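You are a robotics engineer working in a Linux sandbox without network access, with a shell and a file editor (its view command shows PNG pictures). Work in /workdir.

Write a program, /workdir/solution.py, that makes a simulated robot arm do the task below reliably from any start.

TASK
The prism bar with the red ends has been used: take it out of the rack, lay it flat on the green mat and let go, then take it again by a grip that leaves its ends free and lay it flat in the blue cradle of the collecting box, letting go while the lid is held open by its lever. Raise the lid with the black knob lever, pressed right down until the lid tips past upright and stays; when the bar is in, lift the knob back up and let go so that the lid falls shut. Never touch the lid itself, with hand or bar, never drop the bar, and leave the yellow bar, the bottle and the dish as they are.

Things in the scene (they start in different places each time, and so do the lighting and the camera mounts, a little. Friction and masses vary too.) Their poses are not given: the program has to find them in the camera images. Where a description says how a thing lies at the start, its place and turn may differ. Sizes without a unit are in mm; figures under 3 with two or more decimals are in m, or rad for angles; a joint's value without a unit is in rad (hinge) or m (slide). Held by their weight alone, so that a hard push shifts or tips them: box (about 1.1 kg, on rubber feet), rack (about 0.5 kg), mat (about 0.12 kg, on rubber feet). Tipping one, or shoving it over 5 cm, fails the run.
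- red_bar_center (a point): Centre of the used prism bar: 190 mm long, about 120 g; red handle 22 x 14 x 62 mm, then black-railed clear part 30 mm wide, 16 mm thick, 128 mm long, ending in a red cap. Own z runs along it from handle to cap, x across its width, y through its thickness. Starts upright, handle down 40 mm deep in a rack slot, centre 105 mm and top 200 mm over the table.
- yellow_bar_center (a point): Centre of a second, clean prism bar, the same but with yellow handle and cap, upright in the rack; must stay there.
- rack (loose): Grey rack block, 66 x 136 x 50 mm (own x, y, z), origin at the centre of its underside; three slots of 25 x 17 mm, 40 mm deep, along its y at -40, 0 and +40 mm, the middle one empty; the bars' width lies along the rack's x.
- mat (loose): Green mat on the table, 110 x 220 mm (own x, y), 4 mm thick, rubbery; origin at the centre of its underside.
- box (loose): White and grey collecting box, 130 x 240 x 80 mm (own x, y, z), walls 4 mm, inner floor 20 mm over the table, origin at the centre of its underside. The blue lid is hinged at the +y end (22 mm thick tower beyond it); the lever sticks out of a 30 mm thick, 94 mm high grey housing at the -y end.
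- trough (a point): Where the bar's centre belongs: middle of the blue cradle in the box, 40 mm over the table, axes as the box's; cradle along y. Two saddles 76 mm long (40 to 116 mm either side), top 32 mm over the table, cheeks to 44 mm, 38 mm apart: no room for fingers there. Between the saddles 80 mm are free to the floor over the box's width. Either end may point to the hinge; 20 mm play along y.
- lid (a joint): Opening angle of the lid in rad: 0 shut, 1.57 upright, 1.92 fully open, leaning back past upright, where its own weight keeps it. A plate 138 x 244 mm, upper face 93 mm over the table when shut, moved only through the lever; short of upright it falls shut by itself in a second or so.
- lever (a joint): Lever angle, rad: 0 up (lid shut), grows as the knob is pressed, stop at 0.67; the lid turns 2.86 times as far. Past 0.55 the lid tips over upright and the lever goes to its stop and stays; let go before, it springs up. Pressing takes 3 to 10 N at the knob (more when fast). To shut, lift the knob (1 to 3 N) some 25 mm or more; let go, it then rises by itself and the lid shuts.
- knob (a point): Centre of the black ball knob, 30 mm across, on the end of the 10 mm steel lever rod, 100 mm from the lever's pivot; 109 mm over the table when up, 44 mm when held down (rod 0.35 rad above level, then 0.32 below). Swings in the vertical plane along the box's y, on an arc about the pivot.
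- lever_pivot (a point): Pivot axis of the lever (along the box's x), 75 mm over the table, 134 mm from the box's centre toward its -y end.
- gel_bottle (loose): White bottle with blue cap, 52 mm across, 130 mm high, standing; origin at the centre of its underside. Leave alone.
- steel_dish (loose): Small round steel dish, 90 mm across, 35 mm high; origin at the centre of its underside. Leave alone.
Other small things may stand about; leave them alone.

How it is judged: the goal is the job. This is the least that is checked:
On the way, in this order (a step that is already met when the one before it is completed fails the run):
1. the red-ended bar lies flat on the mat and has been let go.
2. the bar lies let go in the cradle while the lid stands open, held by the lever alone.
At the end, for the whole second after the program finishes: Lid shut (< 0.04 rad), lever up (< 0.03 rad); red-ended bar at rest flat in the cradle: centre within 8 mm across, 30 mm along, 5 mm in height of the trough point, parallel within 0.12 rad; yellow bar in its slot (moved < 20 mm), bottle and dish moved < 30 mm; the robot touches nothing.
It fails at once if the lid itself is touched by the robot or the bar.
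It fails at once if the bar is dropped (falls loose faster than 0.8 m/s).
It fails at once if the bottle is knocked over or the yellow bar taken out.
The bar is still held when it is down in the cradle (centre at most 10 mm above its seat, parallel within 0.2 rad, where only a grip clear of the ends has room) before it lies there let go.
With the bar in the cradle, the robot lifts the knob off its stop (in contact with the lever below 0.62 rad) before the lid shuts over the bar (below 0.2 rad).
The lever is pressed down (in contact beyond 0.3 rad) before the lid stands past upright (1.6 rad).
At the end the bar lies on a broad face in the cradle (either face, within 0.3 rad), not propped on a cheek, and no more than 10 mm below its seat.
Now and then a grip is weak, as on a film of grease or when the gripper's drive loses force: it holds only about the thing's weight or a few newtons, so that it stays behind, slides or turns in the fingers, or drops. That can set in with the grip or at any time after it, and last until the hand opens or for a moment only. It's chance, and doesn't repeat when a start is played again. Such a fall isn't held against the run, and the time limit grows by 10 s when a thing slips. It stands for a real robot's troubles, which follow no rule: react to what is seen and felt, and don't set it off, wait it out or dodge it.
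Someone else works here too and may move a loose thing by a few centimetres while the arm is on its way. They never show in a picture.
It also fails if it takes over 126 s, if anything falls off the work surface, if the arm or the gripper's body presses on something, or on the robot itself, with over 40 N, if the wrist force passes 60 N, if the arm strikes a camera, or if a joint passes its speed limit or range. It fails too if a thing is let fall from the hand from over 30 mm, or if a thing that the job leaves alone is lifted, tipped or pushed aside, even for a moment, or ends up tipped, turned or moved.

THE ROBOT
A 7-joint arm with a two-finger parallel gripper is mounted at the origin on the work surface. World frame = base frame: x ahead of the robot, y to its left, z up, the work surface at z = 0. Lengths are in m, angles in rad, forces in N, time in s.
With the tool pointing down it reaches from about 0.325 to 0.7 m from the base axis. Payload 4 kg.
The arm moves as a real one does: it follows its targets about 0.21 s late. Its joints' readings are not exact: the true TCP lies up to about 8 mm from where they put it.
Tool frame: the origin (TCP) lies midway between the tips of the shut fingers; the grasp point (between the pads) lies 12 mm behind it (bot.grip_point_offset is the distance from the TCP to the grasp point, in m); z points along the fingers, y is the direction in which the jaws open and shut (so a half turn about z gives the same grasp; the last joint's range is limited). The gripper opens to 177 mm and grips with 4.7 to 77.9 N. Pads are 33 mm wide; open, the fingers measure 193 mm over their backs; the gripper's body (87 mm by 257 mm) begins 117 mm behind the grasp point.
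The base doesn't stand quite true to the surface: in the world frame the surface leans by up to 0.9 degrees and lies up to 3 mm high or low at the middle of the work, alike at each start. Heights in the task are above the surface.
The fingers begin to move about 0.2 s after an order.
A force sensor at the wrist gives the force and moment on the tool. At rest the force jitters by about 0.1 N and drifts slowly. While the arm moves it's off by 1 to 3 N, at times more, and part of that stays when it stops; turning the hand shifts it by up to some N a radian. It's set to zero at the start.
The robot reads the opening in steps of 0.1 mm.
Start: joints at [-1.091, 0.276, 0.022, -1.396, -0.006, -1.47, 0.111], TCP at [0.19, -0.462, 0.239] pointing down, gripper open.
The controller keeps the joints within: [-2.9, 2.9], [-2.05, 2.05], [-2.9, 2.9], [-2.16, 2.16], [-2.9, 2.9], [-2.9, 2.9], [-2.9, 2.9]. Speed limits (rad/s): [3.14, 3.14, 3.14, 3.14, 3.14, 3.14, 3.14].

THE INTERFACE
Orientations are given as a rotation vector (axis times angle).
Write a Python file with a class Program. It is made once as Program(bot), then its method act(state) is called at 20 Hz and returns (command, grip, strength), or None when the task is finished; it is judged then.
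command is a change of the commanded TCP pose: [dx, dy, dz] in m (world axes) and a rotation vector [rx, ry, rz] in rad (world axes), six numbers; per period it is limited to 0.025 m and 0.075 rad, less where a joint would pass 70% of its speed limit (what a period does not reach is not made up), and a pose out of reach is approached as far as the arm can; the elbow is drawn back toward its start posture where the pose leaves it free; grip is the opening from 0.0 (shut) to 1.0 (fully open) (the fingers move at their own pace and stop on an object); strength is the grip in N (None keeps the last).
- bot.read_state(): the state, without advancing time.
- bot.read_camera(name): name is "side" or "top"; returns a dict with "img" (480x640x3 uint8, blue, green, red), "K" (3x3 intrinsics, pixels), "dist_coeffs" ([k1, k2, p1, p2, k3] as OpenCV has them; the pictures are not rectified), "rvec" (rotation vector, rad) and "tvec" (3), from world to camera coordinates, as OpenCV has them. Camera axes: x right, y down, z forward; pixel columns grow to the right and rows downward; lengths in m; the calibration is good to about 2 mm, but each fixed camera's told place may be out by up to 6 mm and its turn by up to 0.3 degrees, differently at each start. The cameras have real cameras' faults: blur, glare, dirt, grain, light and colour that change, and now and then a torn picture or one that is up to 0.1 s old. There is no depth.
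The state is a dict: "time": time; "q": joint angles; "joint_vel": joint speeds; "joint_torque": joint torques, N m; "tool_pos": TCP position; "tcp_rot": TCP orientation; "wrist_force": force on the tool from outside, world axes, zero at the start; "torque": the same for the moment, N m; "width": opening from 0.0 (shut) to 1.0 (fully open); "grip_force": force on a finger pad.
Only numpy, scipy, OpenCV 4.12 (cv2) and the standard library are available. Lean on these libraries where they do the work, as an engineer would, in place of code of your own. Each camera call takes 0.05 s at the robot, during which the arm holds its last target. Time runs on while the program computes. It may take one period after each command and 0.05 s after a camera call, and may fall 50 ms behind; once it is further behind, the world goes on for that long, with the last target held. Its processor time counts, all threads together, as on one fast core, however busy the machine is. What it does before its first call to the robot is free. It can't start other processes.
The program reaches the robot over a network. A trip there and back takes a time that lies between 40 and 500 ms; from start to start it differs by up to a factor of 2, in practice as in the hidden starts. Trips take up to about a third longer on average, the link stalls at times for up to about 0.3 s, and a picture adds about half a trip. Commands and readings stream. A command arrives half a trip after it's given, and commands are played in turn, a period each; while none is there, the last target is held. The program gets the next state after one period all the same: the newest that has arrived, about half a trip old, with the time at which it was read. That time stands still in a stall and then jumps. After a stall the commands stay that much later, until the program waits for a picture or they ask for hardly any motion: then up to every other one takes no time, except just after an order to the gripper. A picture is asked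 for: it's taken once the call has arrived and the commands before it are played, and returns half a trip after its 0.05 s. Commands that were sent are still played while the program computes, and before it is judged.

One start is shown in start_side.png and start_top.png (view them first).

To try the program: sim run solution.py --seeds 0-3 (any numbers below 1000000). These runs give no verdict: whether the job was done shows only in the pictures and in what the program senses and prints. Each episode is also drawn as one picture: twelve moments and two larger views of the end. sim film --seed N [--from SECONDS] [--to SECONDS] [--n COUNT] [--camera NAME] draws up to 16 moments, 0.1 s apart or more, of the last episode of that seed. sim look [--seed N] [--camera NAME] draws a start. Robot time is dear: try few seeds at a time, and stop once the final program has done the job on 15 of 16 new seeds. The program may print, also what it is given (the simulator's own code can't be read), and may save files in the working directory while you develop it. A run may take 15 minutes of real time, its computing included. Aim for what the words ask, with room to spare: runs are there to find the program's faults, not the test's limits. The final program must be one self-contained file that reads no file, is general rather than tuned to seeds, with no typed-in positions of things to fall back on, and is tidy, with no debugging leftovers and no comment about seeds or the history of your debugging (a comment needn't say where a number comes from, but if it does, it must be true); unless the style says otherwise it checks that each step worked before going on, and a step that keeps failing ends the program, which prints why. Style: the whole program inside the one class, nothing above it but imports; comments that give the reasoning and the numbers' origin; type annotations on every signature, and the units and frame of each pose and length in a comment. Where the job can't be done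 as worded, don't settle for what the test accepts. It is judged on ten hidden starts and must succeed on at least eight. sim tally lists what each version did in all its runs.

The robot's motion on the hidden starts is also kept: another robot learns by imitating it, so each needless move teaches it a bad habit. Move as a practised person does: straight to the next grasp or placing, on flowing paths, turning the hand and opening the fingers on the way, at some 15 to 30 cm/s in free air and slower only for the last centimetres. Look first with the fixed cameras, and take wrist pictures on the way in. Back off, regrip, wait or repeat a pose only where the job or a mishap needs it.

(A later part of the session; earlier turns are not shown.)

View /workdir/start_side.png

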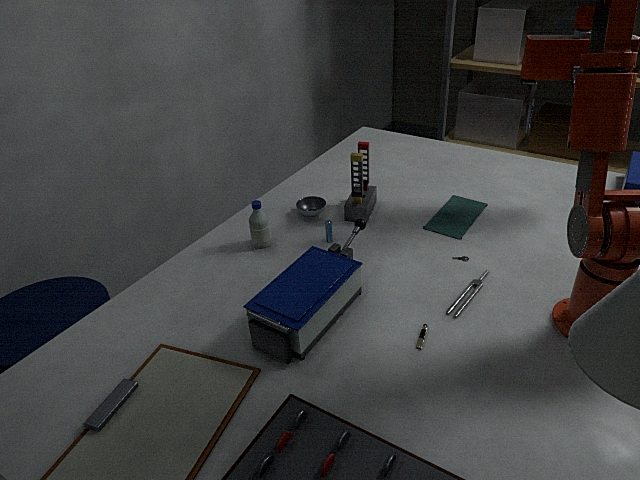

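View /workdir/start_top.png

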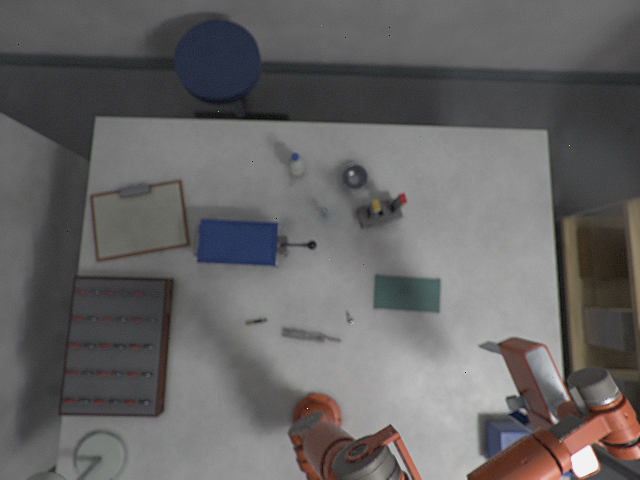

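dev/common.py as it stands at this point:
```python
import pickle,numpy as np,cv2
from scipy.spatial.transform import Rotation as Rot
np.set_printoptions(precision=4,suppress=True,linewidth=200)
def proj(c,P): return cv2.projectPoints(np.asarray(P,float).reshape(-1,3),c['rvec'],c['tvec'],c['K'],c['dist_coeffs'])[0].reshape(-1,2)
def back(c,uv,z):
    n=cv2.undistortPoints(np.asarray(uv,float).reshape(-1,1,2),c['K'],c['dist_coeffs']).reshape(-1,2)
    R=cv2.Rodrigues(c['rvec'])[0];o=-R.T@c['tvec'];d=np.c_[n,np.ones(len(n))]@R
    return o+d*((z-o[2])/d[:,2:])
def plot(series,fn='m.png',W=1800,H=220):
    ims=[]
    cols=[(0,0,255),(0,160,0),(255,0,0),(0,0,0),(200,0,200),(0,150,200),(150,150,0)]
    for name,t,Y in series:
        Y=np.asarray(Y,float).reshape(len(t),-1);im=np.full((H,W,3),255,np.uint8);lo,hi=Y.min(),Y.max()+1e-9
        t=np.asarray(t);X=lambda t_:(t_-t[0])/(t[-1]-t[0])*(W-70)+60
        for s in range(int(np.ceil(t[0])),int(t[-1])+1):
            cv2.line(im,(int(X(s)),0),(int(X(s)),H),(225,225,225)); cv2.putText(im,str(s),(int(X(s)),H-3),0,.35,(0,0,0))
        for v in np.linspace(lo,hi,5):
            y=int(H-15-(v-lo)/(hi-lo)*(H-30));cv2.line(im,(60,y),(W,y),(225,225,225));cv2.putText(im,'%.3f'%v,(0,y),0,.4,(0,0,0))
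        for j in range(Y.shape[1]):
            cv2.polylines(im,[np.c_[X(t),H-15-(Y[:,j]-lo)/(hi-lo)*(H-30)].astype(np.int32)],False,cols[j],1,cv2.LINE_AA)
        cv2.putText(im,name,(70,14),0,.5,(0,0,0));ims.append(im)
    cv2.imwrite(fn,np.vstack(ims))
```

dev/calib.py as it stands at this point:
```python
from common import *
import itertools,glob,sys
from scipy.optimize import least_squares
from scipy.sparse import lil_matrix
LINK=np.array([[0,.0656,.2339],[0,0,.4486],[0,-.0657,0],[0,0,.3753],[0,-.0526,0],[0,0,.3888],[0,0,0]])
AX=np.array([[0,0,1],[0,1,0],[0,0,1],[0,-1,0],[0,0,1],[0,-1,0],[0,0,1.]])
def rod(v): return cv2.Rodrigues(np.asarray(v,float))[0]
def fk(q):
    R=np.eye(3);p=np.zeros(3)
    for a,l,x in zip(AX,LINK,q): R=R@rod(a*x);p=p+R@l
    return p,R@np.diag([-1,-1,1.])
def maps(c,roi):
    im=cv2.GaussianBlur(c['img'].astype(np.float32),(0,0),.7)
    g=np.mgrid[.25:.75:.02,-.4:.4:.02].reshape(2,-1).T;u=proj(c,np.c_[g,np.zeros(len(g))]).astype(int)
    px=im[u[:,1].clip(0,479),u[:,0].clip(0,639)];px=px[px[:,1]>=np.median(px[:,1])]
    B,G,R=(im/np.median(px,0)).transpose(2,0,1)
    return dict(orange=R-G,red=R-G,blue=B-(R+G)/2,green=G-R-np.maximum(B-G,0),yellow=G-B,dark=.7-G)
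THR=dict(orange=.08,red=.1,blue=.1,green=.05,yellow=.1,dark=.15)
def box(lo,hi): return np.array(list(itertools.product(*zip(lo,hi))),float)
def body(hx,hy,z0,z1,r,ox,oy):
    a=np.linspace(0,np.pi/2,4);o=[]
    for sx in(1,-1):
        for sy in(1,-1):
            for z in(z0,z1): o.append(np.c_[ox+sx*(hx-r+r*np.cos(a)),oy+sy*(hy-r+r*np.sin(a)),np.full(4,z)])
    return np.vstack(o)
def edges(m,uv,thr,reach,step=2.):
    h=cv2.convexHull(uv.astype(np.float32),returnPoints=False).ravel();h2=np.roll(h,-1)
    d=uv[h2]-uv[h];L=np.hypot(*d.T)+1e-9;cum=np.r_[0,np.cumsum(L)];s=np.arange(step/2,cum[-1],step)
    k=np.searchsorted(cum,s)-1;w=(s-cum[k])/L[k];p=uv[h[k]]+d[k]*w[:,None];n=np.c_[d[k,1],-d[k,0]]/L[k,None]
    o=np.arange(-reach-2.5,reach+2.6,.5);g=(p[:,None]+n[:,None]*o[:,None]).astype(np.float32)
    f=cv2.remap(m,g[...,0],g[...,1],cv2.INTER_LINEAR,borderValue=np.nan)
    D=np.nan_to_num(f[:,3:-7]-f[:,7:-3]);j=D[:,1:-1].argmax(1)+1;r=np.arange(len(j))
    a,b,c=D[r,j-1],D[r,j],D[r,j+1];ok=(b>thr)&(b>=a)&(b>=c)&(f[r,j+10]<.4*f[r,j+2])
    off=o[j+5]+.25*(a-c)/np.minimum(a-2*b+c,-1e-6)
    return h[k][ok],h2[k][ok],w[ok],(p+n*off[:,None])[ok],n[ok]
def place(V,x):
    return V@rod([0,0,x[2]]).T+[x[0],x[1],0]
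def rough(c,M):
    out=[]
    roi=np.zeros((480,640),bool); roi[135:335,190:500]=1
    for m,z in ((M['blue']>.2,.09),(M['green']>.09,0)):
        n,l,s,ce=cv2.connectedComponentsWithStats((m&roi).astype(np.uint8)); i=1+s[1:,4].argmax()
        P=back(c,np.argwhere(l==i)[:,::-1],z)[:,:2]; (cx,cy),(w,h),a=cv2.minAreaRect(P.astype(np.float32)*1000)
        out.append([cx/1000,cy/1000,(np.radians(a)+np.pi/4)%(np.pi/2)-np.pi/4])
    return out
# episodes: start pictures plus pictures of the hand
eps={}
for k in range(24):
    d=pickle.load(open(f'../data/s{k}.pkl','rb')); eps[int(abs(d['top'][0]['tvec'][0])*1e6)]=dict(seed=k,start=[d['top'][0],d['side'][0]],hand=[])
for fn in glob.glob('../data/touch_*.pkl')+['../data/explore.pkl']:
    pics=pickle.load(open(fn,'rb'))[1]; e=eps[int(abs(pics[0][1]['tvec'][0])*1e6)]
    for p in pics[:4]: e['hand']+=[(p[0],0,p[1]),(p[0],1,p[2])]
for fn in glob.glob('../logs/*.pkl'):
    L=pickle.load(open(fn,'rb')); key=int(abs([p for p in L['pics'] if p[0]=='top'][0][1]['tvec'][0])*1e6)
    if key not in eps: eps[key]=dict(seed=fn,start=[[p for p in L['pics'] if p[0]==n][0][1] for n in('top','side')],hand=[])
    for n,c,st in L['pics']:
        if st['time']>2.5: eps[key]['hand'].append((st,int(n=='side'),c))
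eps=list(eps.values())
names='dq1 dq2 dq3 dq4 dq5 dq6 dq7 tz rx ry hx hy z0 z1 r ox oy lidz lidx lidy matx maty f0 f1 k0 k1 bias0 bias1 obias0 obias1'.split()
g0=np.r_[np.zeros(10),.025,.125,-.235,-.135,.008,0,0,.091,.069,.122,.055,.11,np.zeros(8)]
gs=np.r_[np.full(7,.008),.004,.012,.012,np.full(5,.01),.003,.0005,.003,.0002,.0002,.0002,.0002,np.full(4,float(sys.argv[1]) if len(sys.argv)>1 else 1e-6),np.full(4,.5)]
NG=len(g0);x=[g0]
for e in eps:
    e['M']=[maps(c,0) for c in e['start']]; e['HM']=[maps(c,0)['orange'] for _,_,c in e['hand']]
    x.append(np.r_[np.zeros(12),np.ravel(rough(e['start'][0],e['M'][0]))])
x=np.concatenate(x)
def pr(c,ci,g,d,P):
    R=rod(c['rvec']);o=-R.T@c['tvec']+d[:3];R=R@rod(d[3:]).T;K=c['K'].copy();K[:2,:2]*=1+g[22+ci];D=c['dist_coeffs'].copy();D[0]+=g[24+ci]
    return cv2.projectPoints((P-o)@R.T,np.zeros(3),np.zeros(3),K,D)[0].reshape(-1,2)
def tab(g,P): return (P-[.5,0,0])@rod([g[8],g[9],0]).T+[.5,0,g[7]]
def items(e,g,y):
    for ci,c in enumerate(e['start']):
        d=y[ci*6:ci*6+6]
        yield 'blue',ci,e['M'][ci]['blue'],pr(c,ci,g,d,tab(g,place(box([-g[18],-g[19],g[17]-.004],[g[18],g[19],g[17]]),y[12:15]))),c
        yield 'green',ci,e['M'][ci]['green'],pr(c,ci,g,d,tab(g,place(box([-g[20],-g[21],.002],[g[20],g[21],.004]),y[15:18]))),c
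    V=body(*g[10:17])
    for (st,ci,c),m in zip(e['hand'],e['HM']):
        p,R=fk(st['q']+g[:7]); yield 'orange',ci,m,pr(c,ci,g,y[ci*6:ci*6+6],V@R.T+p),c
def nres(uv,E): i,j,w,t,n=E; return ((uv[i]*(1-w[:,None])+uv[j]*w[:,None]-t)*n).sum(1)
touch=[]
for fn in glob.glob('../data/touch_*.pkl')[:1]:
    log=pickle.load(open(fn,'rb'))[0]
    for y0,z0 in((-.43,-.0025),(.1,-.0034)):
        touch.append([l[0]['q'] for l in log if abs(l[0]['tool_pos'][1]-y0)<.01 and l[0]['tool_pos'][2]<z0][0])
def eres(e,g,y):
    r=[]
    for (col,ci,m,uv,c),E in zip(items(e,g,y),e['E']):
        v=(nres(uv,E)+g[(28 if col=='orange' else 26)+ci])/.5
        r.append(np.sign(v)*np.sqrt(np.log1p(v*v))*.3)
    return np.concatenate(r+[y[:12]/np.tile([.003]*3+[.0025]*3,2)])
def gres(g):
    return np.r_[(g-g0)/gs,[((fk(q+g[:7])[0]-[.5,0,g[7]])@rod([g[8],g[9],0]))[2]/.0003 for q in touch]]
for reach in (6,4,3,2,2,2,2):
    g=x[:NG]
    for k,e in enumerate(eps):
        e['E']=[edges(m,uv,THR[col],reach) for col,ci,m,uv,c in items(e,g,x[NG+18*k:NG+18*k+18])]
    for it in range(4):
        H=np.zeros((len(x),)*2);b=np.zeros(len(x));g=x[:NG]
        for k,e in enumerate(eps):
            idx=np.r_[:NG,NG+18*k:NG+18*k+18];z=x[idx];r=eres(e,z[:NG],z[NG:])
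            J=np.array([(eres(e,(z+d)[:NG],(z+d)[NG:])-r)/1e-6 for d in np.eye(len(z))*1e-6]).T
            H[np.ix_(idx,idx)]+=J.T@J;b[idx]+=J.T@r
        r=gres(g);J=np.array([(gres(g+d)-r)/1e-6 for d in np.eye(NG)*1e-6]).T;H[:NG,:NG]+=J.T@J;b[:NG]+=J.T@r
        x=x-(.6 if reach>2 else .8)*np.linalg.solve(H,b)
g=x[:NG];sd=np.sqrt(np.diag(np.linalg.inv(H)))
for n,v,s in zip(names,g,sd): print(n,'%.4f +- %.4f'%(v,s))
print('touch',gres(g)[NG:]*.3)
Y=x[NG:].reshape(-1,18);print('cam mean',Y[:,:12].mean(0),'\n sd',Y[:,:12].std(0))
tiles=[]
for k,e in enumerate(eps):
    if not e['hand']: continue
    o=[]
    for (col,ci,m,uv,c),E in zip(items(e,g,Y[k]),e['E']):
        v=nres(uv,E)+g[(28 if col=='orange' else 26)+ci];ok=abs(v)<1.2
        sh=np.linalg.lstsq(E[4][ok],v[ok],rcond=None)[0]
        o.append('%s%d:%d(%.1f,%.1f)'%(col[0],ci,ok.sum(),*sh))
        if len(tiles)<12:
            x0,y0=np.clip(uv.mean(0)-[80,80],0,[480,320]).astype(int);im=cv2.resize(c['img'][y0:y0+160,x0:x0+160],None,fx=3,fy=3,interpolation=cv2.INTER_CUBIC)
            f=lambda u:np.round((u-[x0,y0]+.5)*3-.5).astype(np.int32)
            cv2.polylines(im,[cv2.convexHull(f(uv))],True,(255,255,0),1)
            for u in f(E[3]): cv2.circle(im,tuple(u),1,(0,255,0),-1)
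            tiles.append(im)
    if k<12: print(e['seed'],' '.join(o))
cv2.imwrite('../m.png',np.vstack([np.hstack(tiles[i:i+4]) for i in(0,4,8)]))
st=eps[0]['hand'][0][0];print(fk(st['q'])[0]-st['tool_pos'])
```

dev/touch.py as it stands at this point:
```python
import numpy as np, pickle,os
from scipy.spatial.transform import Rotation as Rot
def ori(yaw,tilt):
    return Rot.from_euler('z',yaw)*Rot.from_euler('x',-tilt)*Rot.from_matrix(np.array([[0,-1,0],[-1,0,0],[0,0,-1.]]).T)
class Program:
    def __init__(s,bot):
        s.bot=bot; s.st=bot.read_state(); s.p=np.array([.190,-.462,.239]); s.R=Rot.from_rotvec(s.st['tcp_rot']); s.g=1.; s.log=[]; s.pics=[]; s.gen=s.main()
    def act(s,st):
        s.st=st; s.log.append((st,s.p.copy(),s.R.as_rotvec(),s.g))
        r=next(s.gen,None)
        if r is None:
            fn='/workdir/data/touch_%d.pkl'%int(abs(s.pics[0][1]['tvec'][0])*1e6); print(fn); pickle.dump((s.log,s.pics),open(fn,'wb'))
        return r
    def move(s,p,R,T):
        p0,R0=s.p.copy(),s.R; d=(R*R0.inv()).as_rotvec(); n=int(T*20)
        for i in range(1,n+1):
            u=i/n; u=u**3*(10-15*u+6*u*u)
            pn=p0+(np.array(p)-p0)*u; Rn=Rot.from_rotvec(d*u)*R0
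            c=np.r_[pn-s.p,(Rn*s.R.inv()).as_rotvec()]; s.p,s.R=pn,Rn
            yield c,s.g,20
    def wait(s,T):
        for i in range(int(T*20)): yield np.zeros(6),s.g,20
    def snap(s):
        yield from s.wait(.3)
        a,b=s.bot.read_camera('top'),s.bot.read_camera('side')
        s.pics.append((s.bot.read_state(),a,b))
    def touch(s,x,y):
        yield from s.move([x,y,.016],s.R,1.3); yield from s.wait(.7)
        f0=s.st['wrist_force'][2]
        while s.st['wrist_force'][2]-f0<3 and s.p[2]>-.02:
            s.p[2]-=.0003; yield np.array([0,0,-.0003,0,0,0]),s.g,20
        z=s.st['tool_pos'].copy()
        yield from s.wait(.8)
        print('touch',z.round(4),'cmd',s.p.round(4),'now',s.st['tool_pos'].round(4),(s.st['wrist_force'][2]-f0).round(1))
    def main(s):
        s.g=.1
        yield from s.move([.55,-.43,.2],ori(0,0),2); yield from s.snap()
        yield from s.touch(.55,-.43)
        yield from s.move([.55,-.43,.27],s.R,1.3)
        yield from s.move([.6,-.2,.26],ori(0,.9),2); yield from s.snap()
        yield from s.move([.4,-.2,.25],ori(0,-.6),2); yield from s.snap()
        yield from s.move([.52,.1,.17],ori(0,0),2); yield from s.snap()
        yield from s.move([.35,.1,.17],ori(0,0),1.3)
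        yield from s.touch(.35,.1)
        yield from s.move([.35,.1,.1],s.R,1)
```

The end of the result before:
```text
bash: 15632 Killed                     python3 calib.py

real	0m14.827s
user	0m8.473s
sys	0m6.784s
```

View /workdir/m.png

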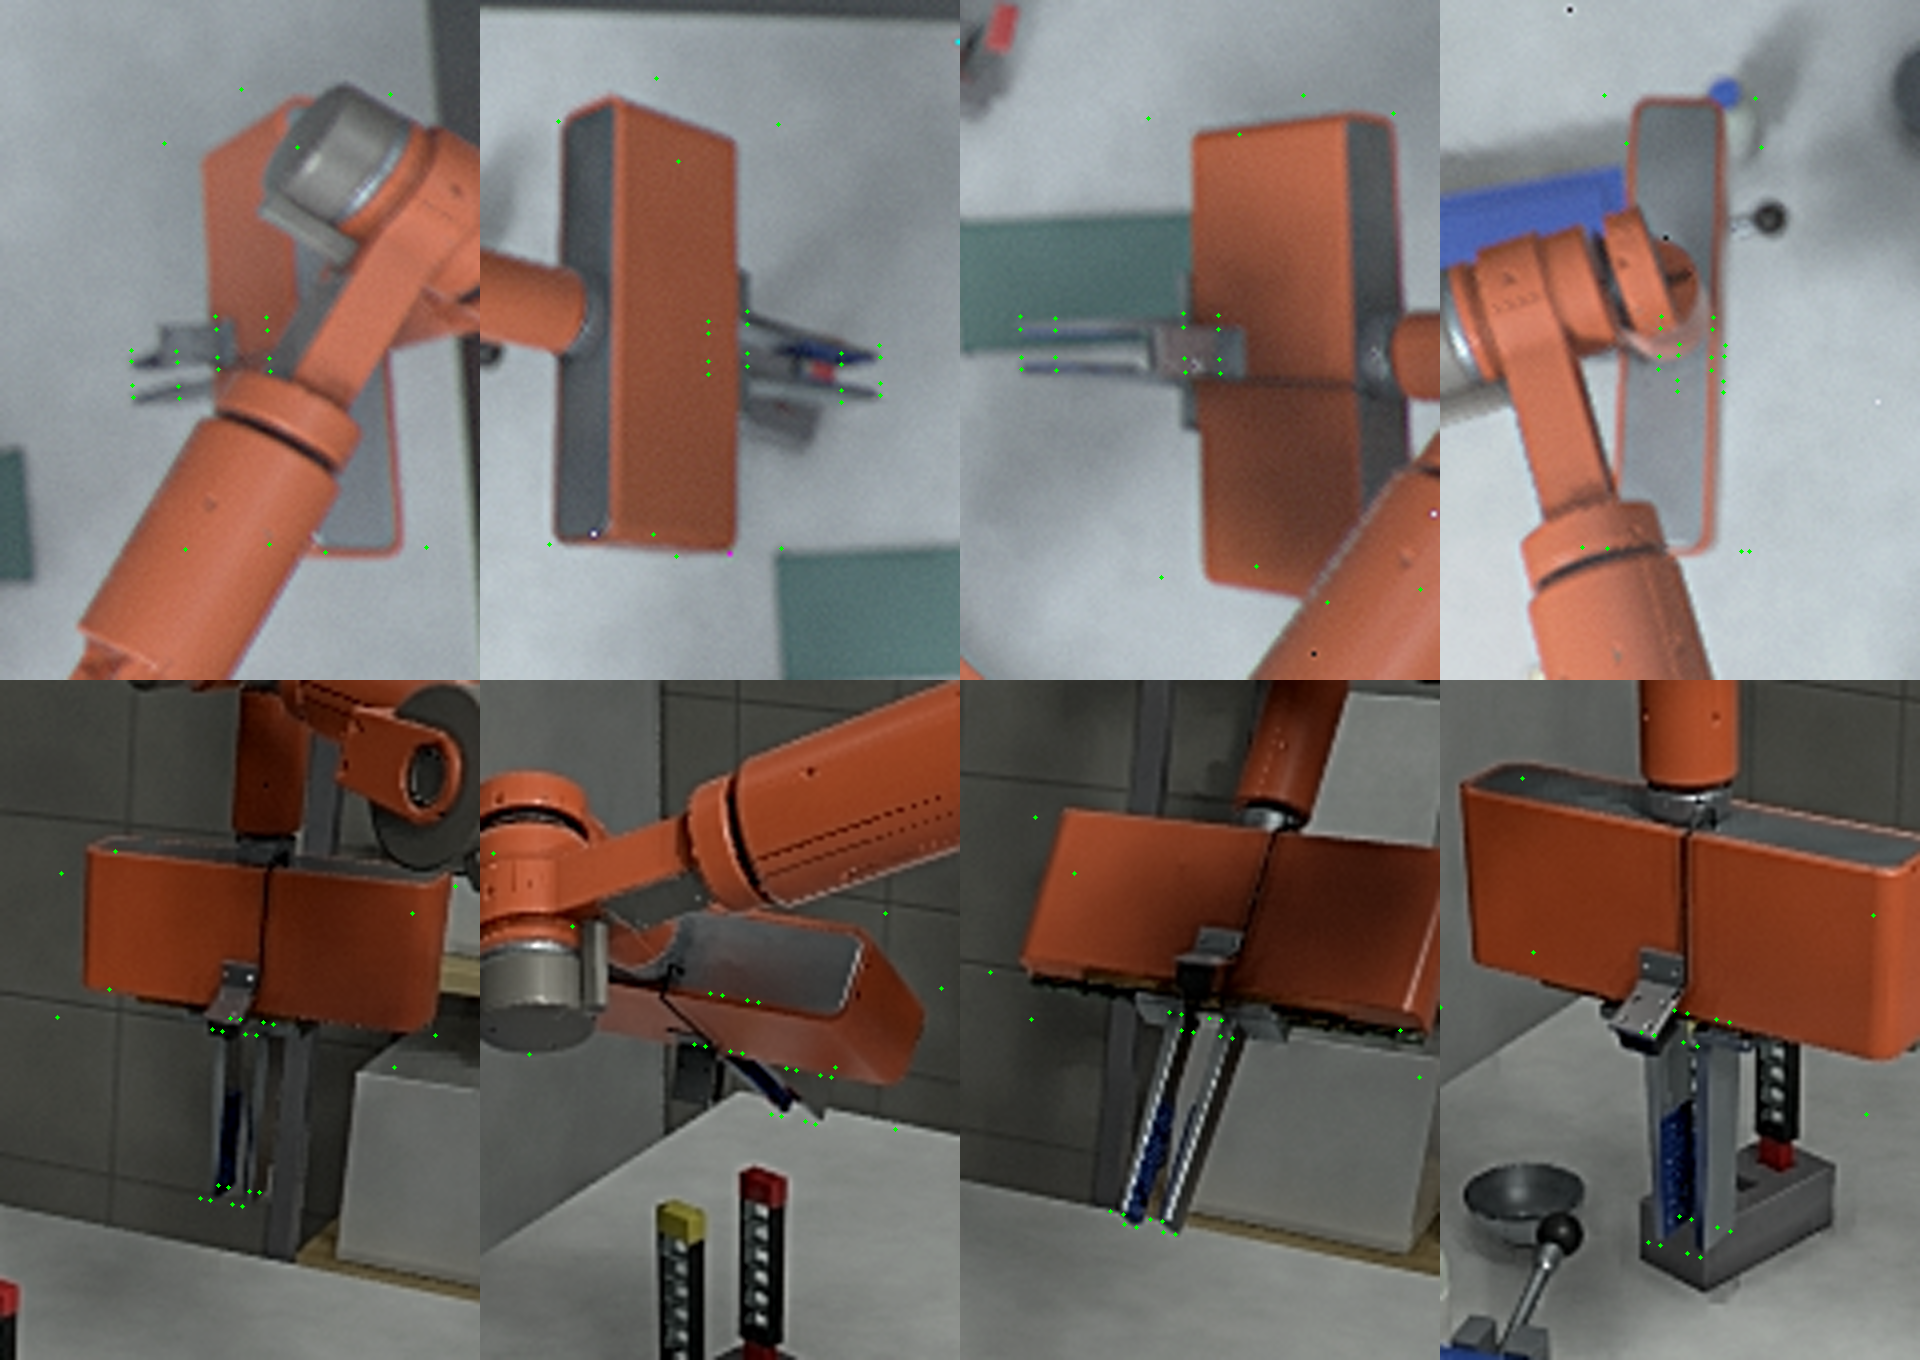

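```bash
cd /workdir/dev; python3 - <<'E'
s=open('calib.py').read()
s=s.replace("r.append(np.sign(v)*np.sqrt(np.log1p(v*v))*.3)","r.append(v*.3)")
s=s.replace("H[np.ix_(idx,idx)]+=J.T@J;b[idx]+=J.T@r","W=1/(1+(r/.3/max(1,reach-2))**2);W[-12:]=1;H[np.ix_(idx,idx)]+=J.T@(J*W[:,None]);b[idx]+=J.T@(r*W)")
s=s.replace("x=x-(.6 if reach>2 else .8)*np.linalg.solve(H,b)","x=x-np.linalg.solve(H,b)")
open('calib.py','w').write(s)
E
ulimit -v 6000000; time python3 calib.py
```

View /workdir/m.png

```text
Traceback (most recent call last):
  File "/workdir/dev/calib.py", line 104, in <module>
    x=x-np.linalg.solve(H,b)
        ~~~~~~~~~~~~~~~^^^^^
numpy.linalg.LinAlgError: Singular matrix

real	0m6.711s
user	0m18.816s
sys	0m0.536s
```

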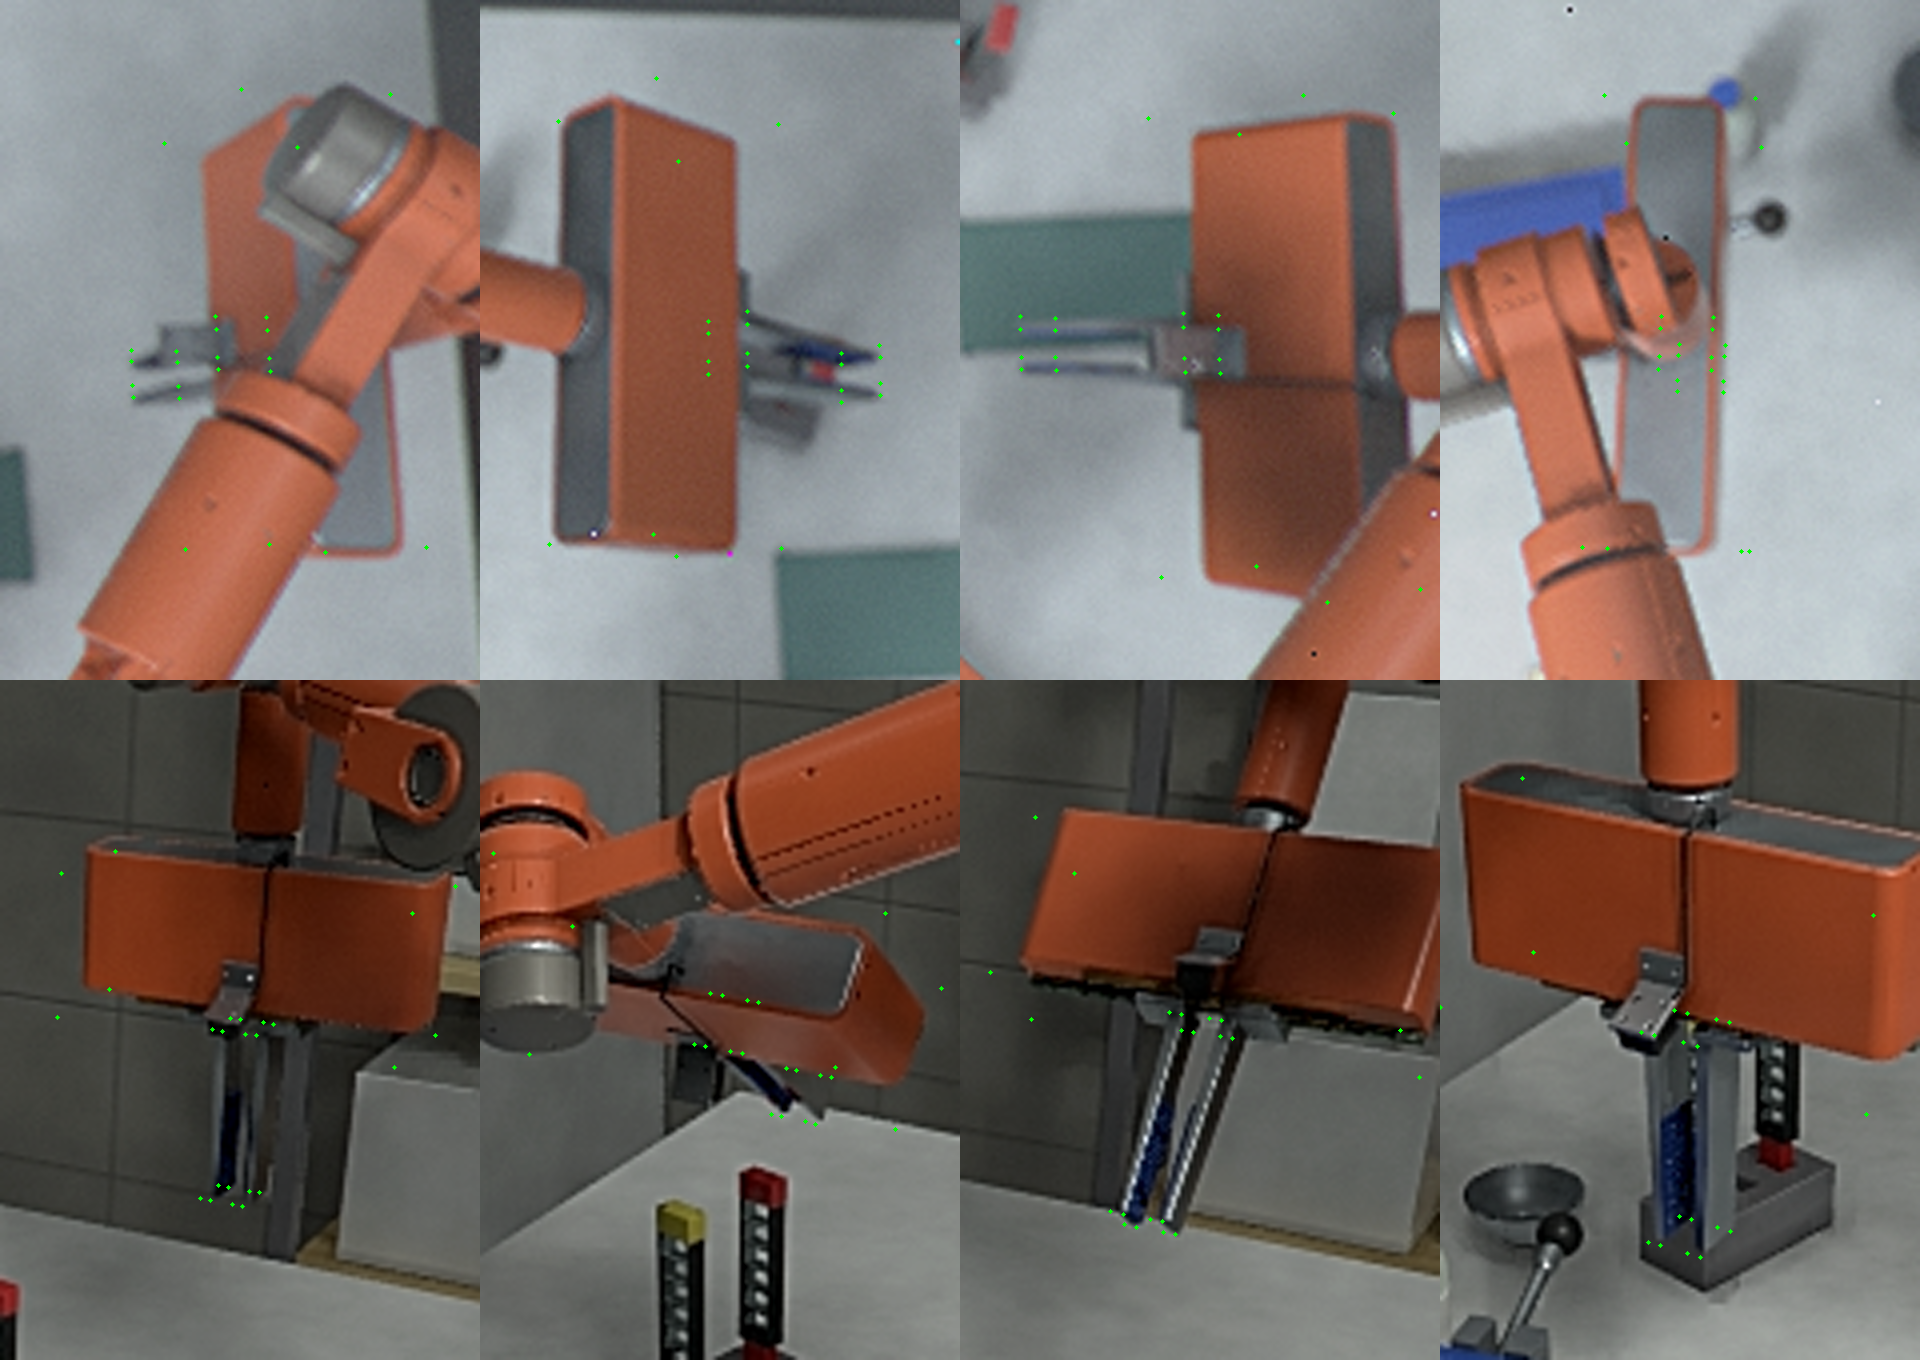

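```bash
cd /workdir/dev; export OPENBLAS_NUM_THREADS=1; sed -i 's/x=x-np.linalg.solve(H,b)/H+=np.eye(len(x))*1e3;x=x-np.linalg.solve(H,b)/' calib.py; cat >> calib.py <<'E'
print([[len(E[0]) for E in e['E'][:4]] for e in eps])
E
ulimit -v 6000000; time python3 calib.py
```

```text
dq1 -0.0075 +- 0.0014
dq2 -0.0022 +- 0.0011
dq3 -0.0005 +- 0.0020
dq4 -0.0010 +- 0.0018
dq5 -0.0013 +- 0.0017
dq6 0.0041 +- 0.0019
dq7 -0.0062 +- 0.0019
tz -0.0018 +- 0.0006
rx -0.0001 +- 0.0009
ry -0.0069 +- 0.0019
hx 0.0273 +- 0.0002
hy 0.1285 +- 0.0002
z0 -0.2446 +- 0.0004
z1 -0.1470 +- 0.0003
r 0.0134 +- 0.0008
ox 0.0012 +- 0.0005
oy -0.0001 +- 0.0004
lidz 0.0887 +- 0.0006
lidx 0.0690 +- 0.0001
lidy 0.1221 +- 0.0001
matx 0.0548 +- 0.0001
maty 0.1099 +- 0.0002
f0 0.0000 +- 0.0000
f1 -0.0000 +- 0.0000
k0 0.0000 +- 0.0000
k1 -0.0000 +- 0.0000
bias0 -0.4783 +- 0.0247
bias1 -0.4922 +- 0.0255
obias0 -0.2464 +- 0.0299
obias1 0.0837 +- 0.0295
touch [ 0.1215 -0.109 ]
cam mean [ 0.0005 -0.0006 -0.0007 -0.0008 -0.0003  0.0004 -0.0004  0.0005  0.0004 -0.0001  0.0001 -0.0005] 
 sd [0.0014 0.001  0.0017 0.0011 0.0011 0.0011 0.0014 0.0014 0.0017 0.0011 0.0014 0.0011]
0 b0:100(-0.1,0.1) g0:95(-0.1,0.1) b1:130(-0.0,-0.0) g1:80(0.1,-0.2) o0:96(-0.3,-0.0) o1:77(0.3,0.3) o0:132(0.3,-0.0) o1:100(0.1,-0.1) o0:104(-0.4,0.4) o1:150(-0.0,0.1) o0:166(0.1,0.1) o1:273(-0.0,-0.0)
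1 b0:123(0.0,0.1) g0:93(-0.0,0.0) b1:146(-0.0,-0.0) g1:75(-0.1,0.0) o0:82(0.3,-0.2) o1:77(0.1,-0.0) o0:87(-0.2,-0.1) o1:72(-0.1,0.2) o0:110(-0.2,-0.1) o1:96(0.1,-0.2) o0:65(0.4,-0.0) o1:128(-0.0,0.1)
2 b0:122(0.0,-0.0) g0:82(-0.2,-0.2) b1:139(-0.0,0.0) g1:83(0.2,-0.0) o0:82(0.0,-0.1) o1:74(-0.1,-0.1) o0:124(0.0,0.2) o1:69(-0.1,0.2) o0:111(-0.1,-0.0) o1:89(-0.0,-0.2) o0:74(0.1,0.2) o1:140(0.1,0.1)
3 b0:119(-0.1,-0.1) g0:92(0.1,-0.0) b1:136(0.2,-0.1) g1:85(-0.1,0.1) o0:84(-0.1,-0.2) o1:78(-0.0,0.1) o0:117(-0.1,0.1) o1:73(-0.2,0.0) o0:110(0.1,0.2) o1:85(0.0,-0.1) o0:55(0.3,0.1) o1:133(0.0,-0.1)
4 b0:118(0.0,0.1) g0:93(0.1,-0.1) b1:142(-0.2,-0.1) g1:57(0.1,0.3) o0:83(0.2,-0.2) o1:74(-0.0,-0.0) o0:120(-0.2,0.1) o1:70(-0.0,0.2) o0:110(-0.0,-0.1) o1:95(0.2,-0.2) o0:86(0.1,-0.0) o1:95(-0.1,0.1)
[0.     0.0001 0.0001]
[[100, 95, 130, 80], [123, 93, 146, 75], [122, 89, 139, 83], [119, 93, 136, 85], [118, 93, 146, 62], [118, 91, 149, 75], [121, 85, 148, 83], [120, 97, 155, 81], [115, 83, 124, 78], [123, 85, 122, 80], [120, 95, 133, 78], [117, 86, 157, 71], [120, 83, 124, 71], [116, 86, 135, 79], [121, 98, 68, 80], [120, 96, 137, 74], [121, 87, 135, 72], [119, 77, 131, 80], [123, 96, 133, 76], [120, 95, 158, 80], [118, 32, 148, 32], [119, 92, 142, 80], [121, 51, 135, 83], [120, 95, 127, 86]]

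real	0m29.807s
user	0m29.422s
sys	0m0.428s
```

View /workdir/m.png

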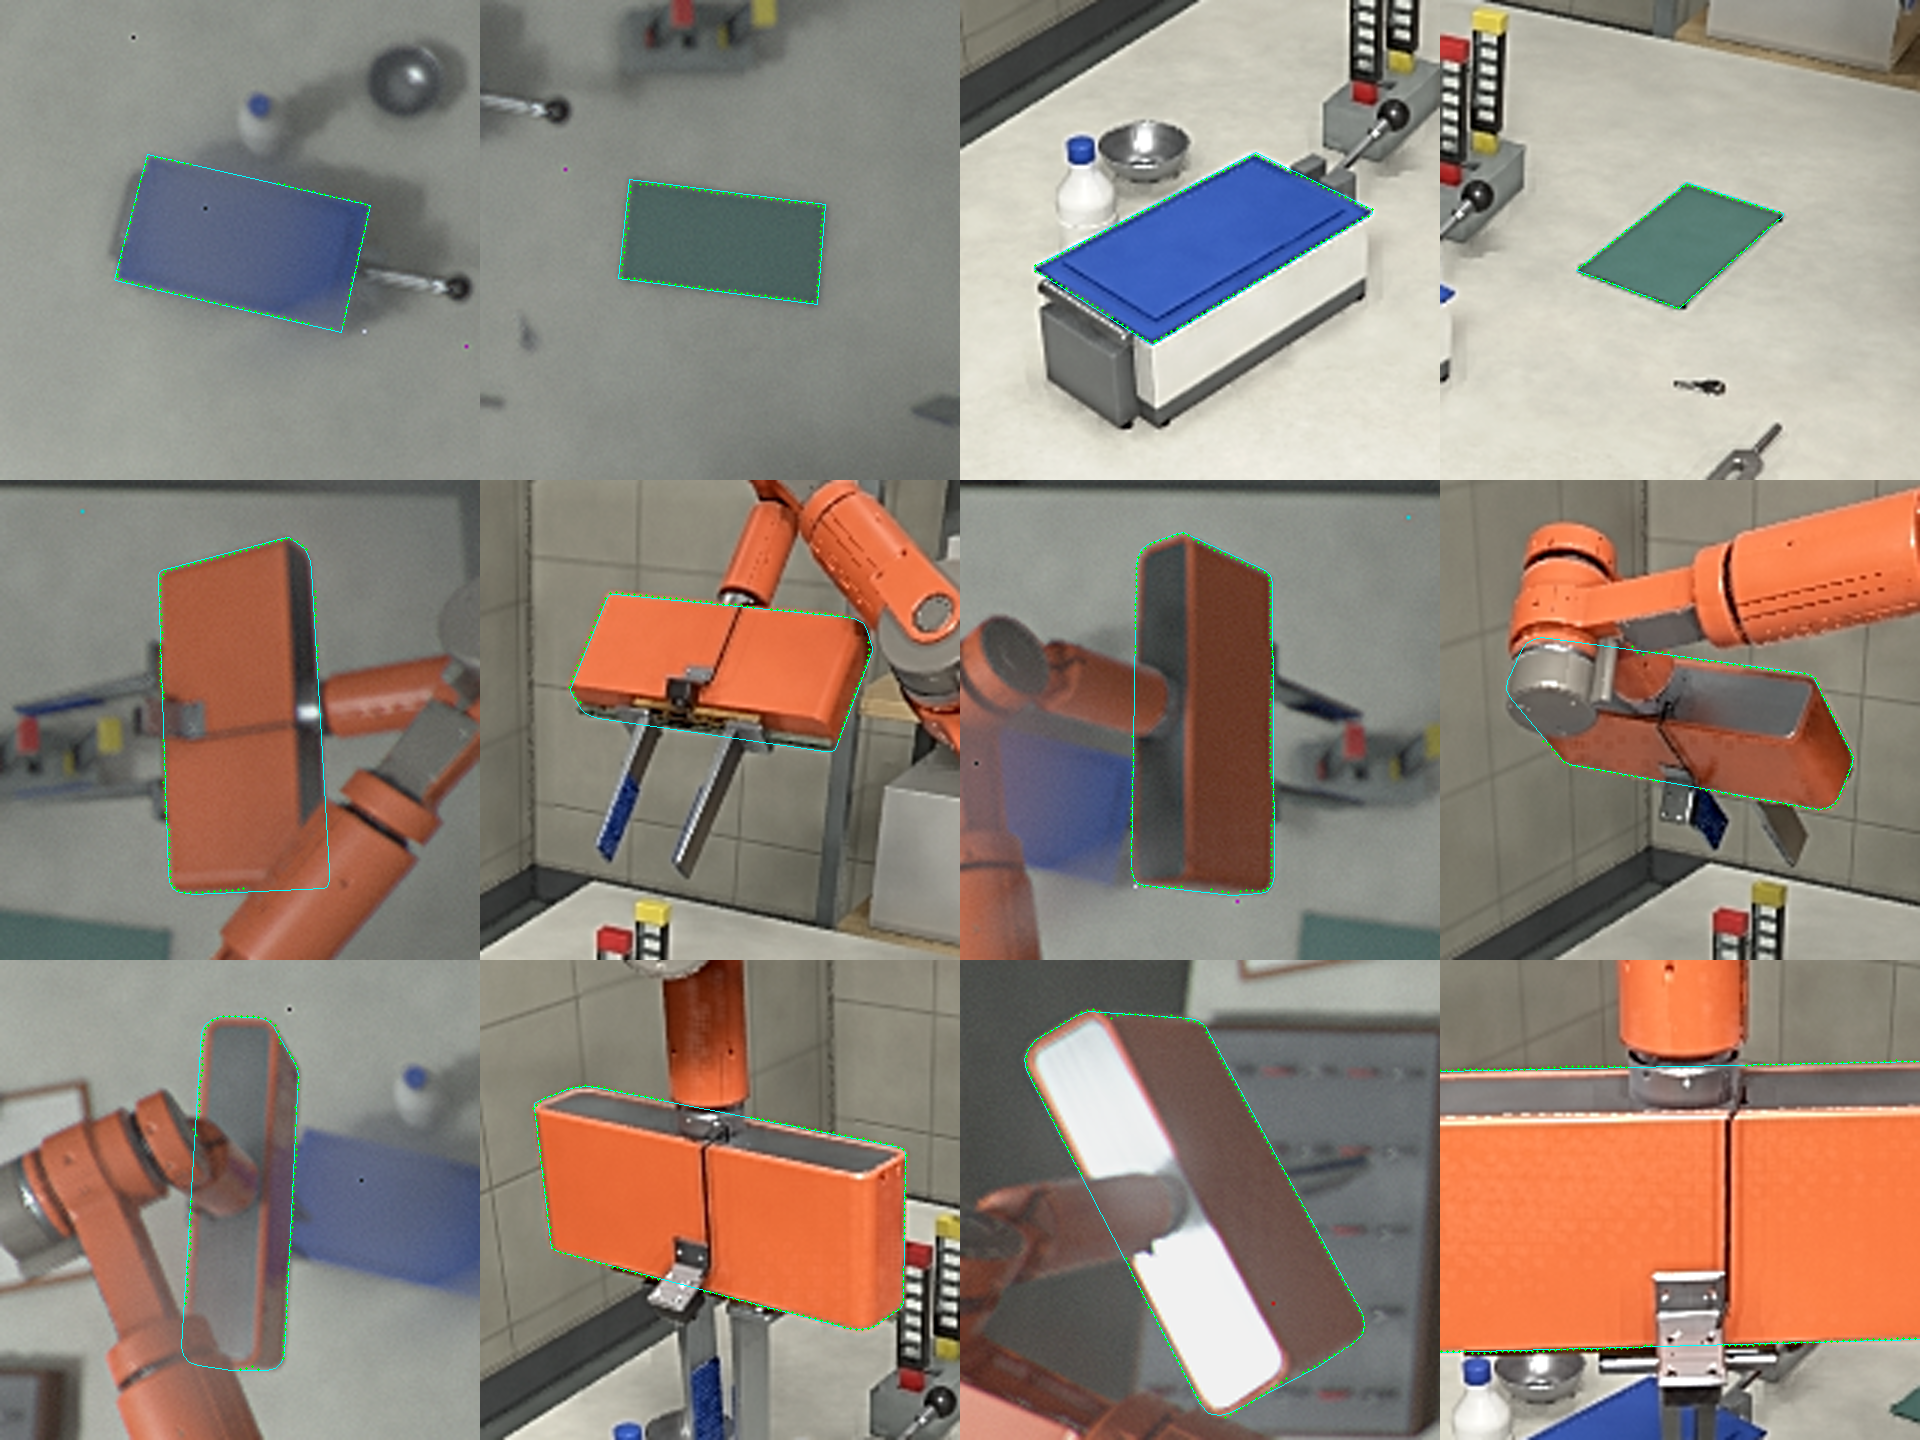

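```bash
cd /workdir/dev; python3 - <<'E'
from common import *
log,pics=pickle.load(open('../data/touch_17359.pkl','rb'))
t=np.array([l[0]['time'] for l in log]);P=np.array([l[0]['tool_pos'] for l in log]);C=np.array([l[1] for l in log])
for p in pics:
    i=np.searchsorted(t,p[0]['time'])-1;print(p[0]['time'],p[0]['tool_pos']-C[i],(Rot.from_rotvec(p[0]['tcp_rot'])*Rot.from_rotvec(log[i][2]).inv()).as_rotvec(), log[i+5][0]['tool_pos']-C[i])
plot([('err',t,np.clip(P-C,-.005,.005)),('P',t,P),('F',t,np.clip([l[0]['wrist_force'] for l in log],-8,8)),('T',t,np.clip([l[0]['torque'] for l in log],-1,1))],'../m.png')
E
```

View /workdir/m.png

```text
3.3167 [ 0.0005 -0.0002 -0.0005] [-0.0025  0.001  -0.0051] [ 0.0005 -0.0002 -0.0005]
14.6917 [-0.0002 -0.0006 -0.0006] [-0.0032 -0.002  -0.0045] [-0.     -0.0006 -0.0007]
18.175 [ 0.0004 -0.0002 -0.0007] [-0.0017  0.0042 -0.0033] [ 0.0003 -0.0003 -0.0008]
21.6583 [ 0.0005 -0.0004 -0.0005] [-0.0026  0.0009 -0.0051] [ 0.0004 -0.0003 -0.0005]
```

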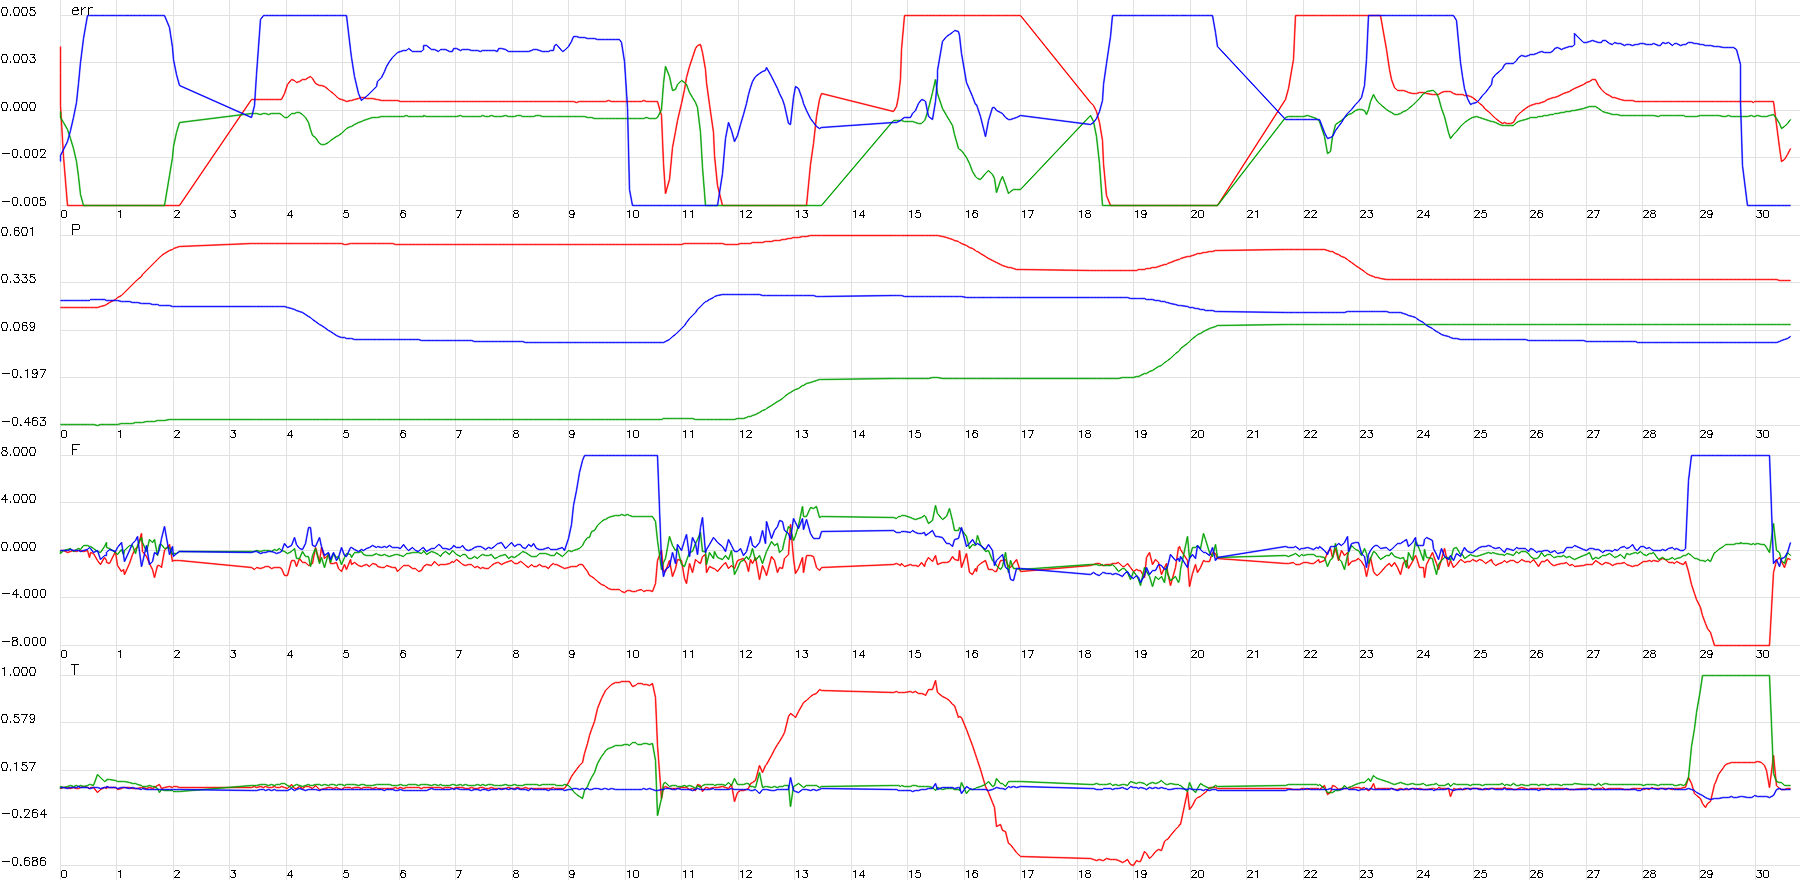

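```bash
cd /workdir/dev; cat >> calib.py <<'E'
print('seed1',Y[1])
E
python3 calib.py | tail -1 > /tmp/s1; cat /tmp/s1; read -r BX BY BA <<< $(python3 -c "
v=open('/tmp/s1').read().replace('[',' ').replace(']',' ').split()[1:];print(*v[12:15])")
python3 - <<E
s=open('touch.py').read()
s=s[:s.index('    def touch')].replace('np.array([.190,-.462,.239])','np.array([.1904,-.4623,.2385])').replace('touch_%d','open_%d')
s+='''    def touch(s,x,y,z,R):
        yield from s.move([x,y,z+.04],R,1.8)
        yield from s.move([x,y,z],R,1); yield from s.wait(.7)
        f0=s.st['wrist_force'][2]
        while s.st['wrist_force'][2]-f0<2 and s.p[2]>z-.02:
            s.p[2]-=.00012; yield np.array([0,0,-.00012,0,0,0]),s.g,20
        print('touch',s.st['tool_pos'].round(4),list(s.st['q'].round(5)))
        yield from s.move([x,y,z+.04],R,.7)
    def main(s):
        s.g=.17
        yield from s.touch(.62,-.36,.002,ori(0,0))
        yield from s.touch(.45,-.33,.008,ori(0,0))
        yield from s.touch(.45,-.33,.017,ori(0,-.6))
        yield from s.touch(.43,-.33,.017,ori(0,.6))
        yield from s.touch(.33,-.18,.002,ori(0,0))
        s.g=.03
        a=$BA;c=np.array([$BX,$BY,0]);Rz=Rot.from_euler('z',a)
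        def B(y,z):
            p=c+Rz.apply([0,y,z]); return Rot.from_euler('z',.0075).apply(p)+[0,0,-.003]
        yield from s.move([.4,-.1,.2],ori(0,0),1.5)
        yield from s.move(B(-.23,.16),ori(a,0),1.8); yield from s.snap()
        yield from s.move(B(-.23,.0625),s.R,2); yield from s.wait(.5)
        yield from s.move(B(-.23,.16),s.R,1)
        s.g=.4
        yield from s.move([.45,-.3,.08],ori(0,0),2.5); yield from s.snap()
        s.g=.17
        yield from s.move([.45,-.2,.2],ori(0,0),1.5)
        yield from s.move(B(-.12,.125),ori(a,0),2); yield from s.snap()
        yield from s.move(B(-.04,.115),ori(a,0),1); yield from s.snap()
        s.g=.35
        yield from s.move(B(-.229,.15),ori(a,0),1.5); yield from s.snap()
        yield from s.move(B(-.229,.032),ori(a,0),1.2); s.g=0; yield from s.wait(.8)
        yield from s.move(B(-.234,.065),ori(a,0),1); s.g=.35; yield from s.wait(.5)
        yield from s.move(B(-.234,.15),ori(a,0),1); yield from s.snap()
'''
open('exp2.py','w').write(s)
E
cd ..; sim run dev/exp2.py --seeds 1
```

```text
seed1 [ 0.0026 -0.0026  0.0027 -0.0039 -0.0008  0.0007  0.0004  0.0033  0.0008 -0.0011 -0.0013 -0.0003  0.6049  0.2732  0.1995  0.4578 -0.3047  0.0596]
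seed 1: ran (67.3 s, 0.06 s of it while the program computed)
  peaks (forces smoothed over 0.04 s; joint_speed as a share of its limit): {'wrist_N': 17.33, 'joint_speed': 0.48}
  printed:
    touch [ 0.6198 -0.3601 -0.0022] [np.float64(-0.513), np.float64(0.8999), np.float64(0.13764), np.float64(-1.00098), np.float64(-0.11649), np.float64(-1.24724), np.float64(1.18581)]
    touch [ 0.4498 -0.3301  0.0014] [np.float64(-0.54572), np.float64(0.58552), np.float64(0.01389), np.float64(-1.60269), np.float64(-0.01271), np.float64(-0.95302), np.float64(1.04874)]
    touch [ 0.4499 -0.3301  0.0108] [np.float64(-0.95678), np.float64(0.91613), np.float64(0.29949), np.float64(-1.06455), np.float64(0.19969), np.float64(-1.59477), np.float64(0.81725)]
    touch [ 0.4299 -0.3302  0.0097] [np.float64(0.12836), np.float64(0.60133), np.float64(-0.38971), np.float64(-2.03675), np.float64(-0.76737), np.float64(-0.55538), np.float64(2.05464)]
    touch [ 0.3298 -0.1801 -0.0033] [np.float64(-0.25591), np.float64(0.29972), np.float64(-0.11821), np.float64(-2.11381), np.float64(0.04819), np.float64(-0.73069), np.float64(1.17091)]
    /workdir/data/open_17359.pkl
seed 1 drawn, picture: /workdir/pics/film_30_1.png
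1 run
```

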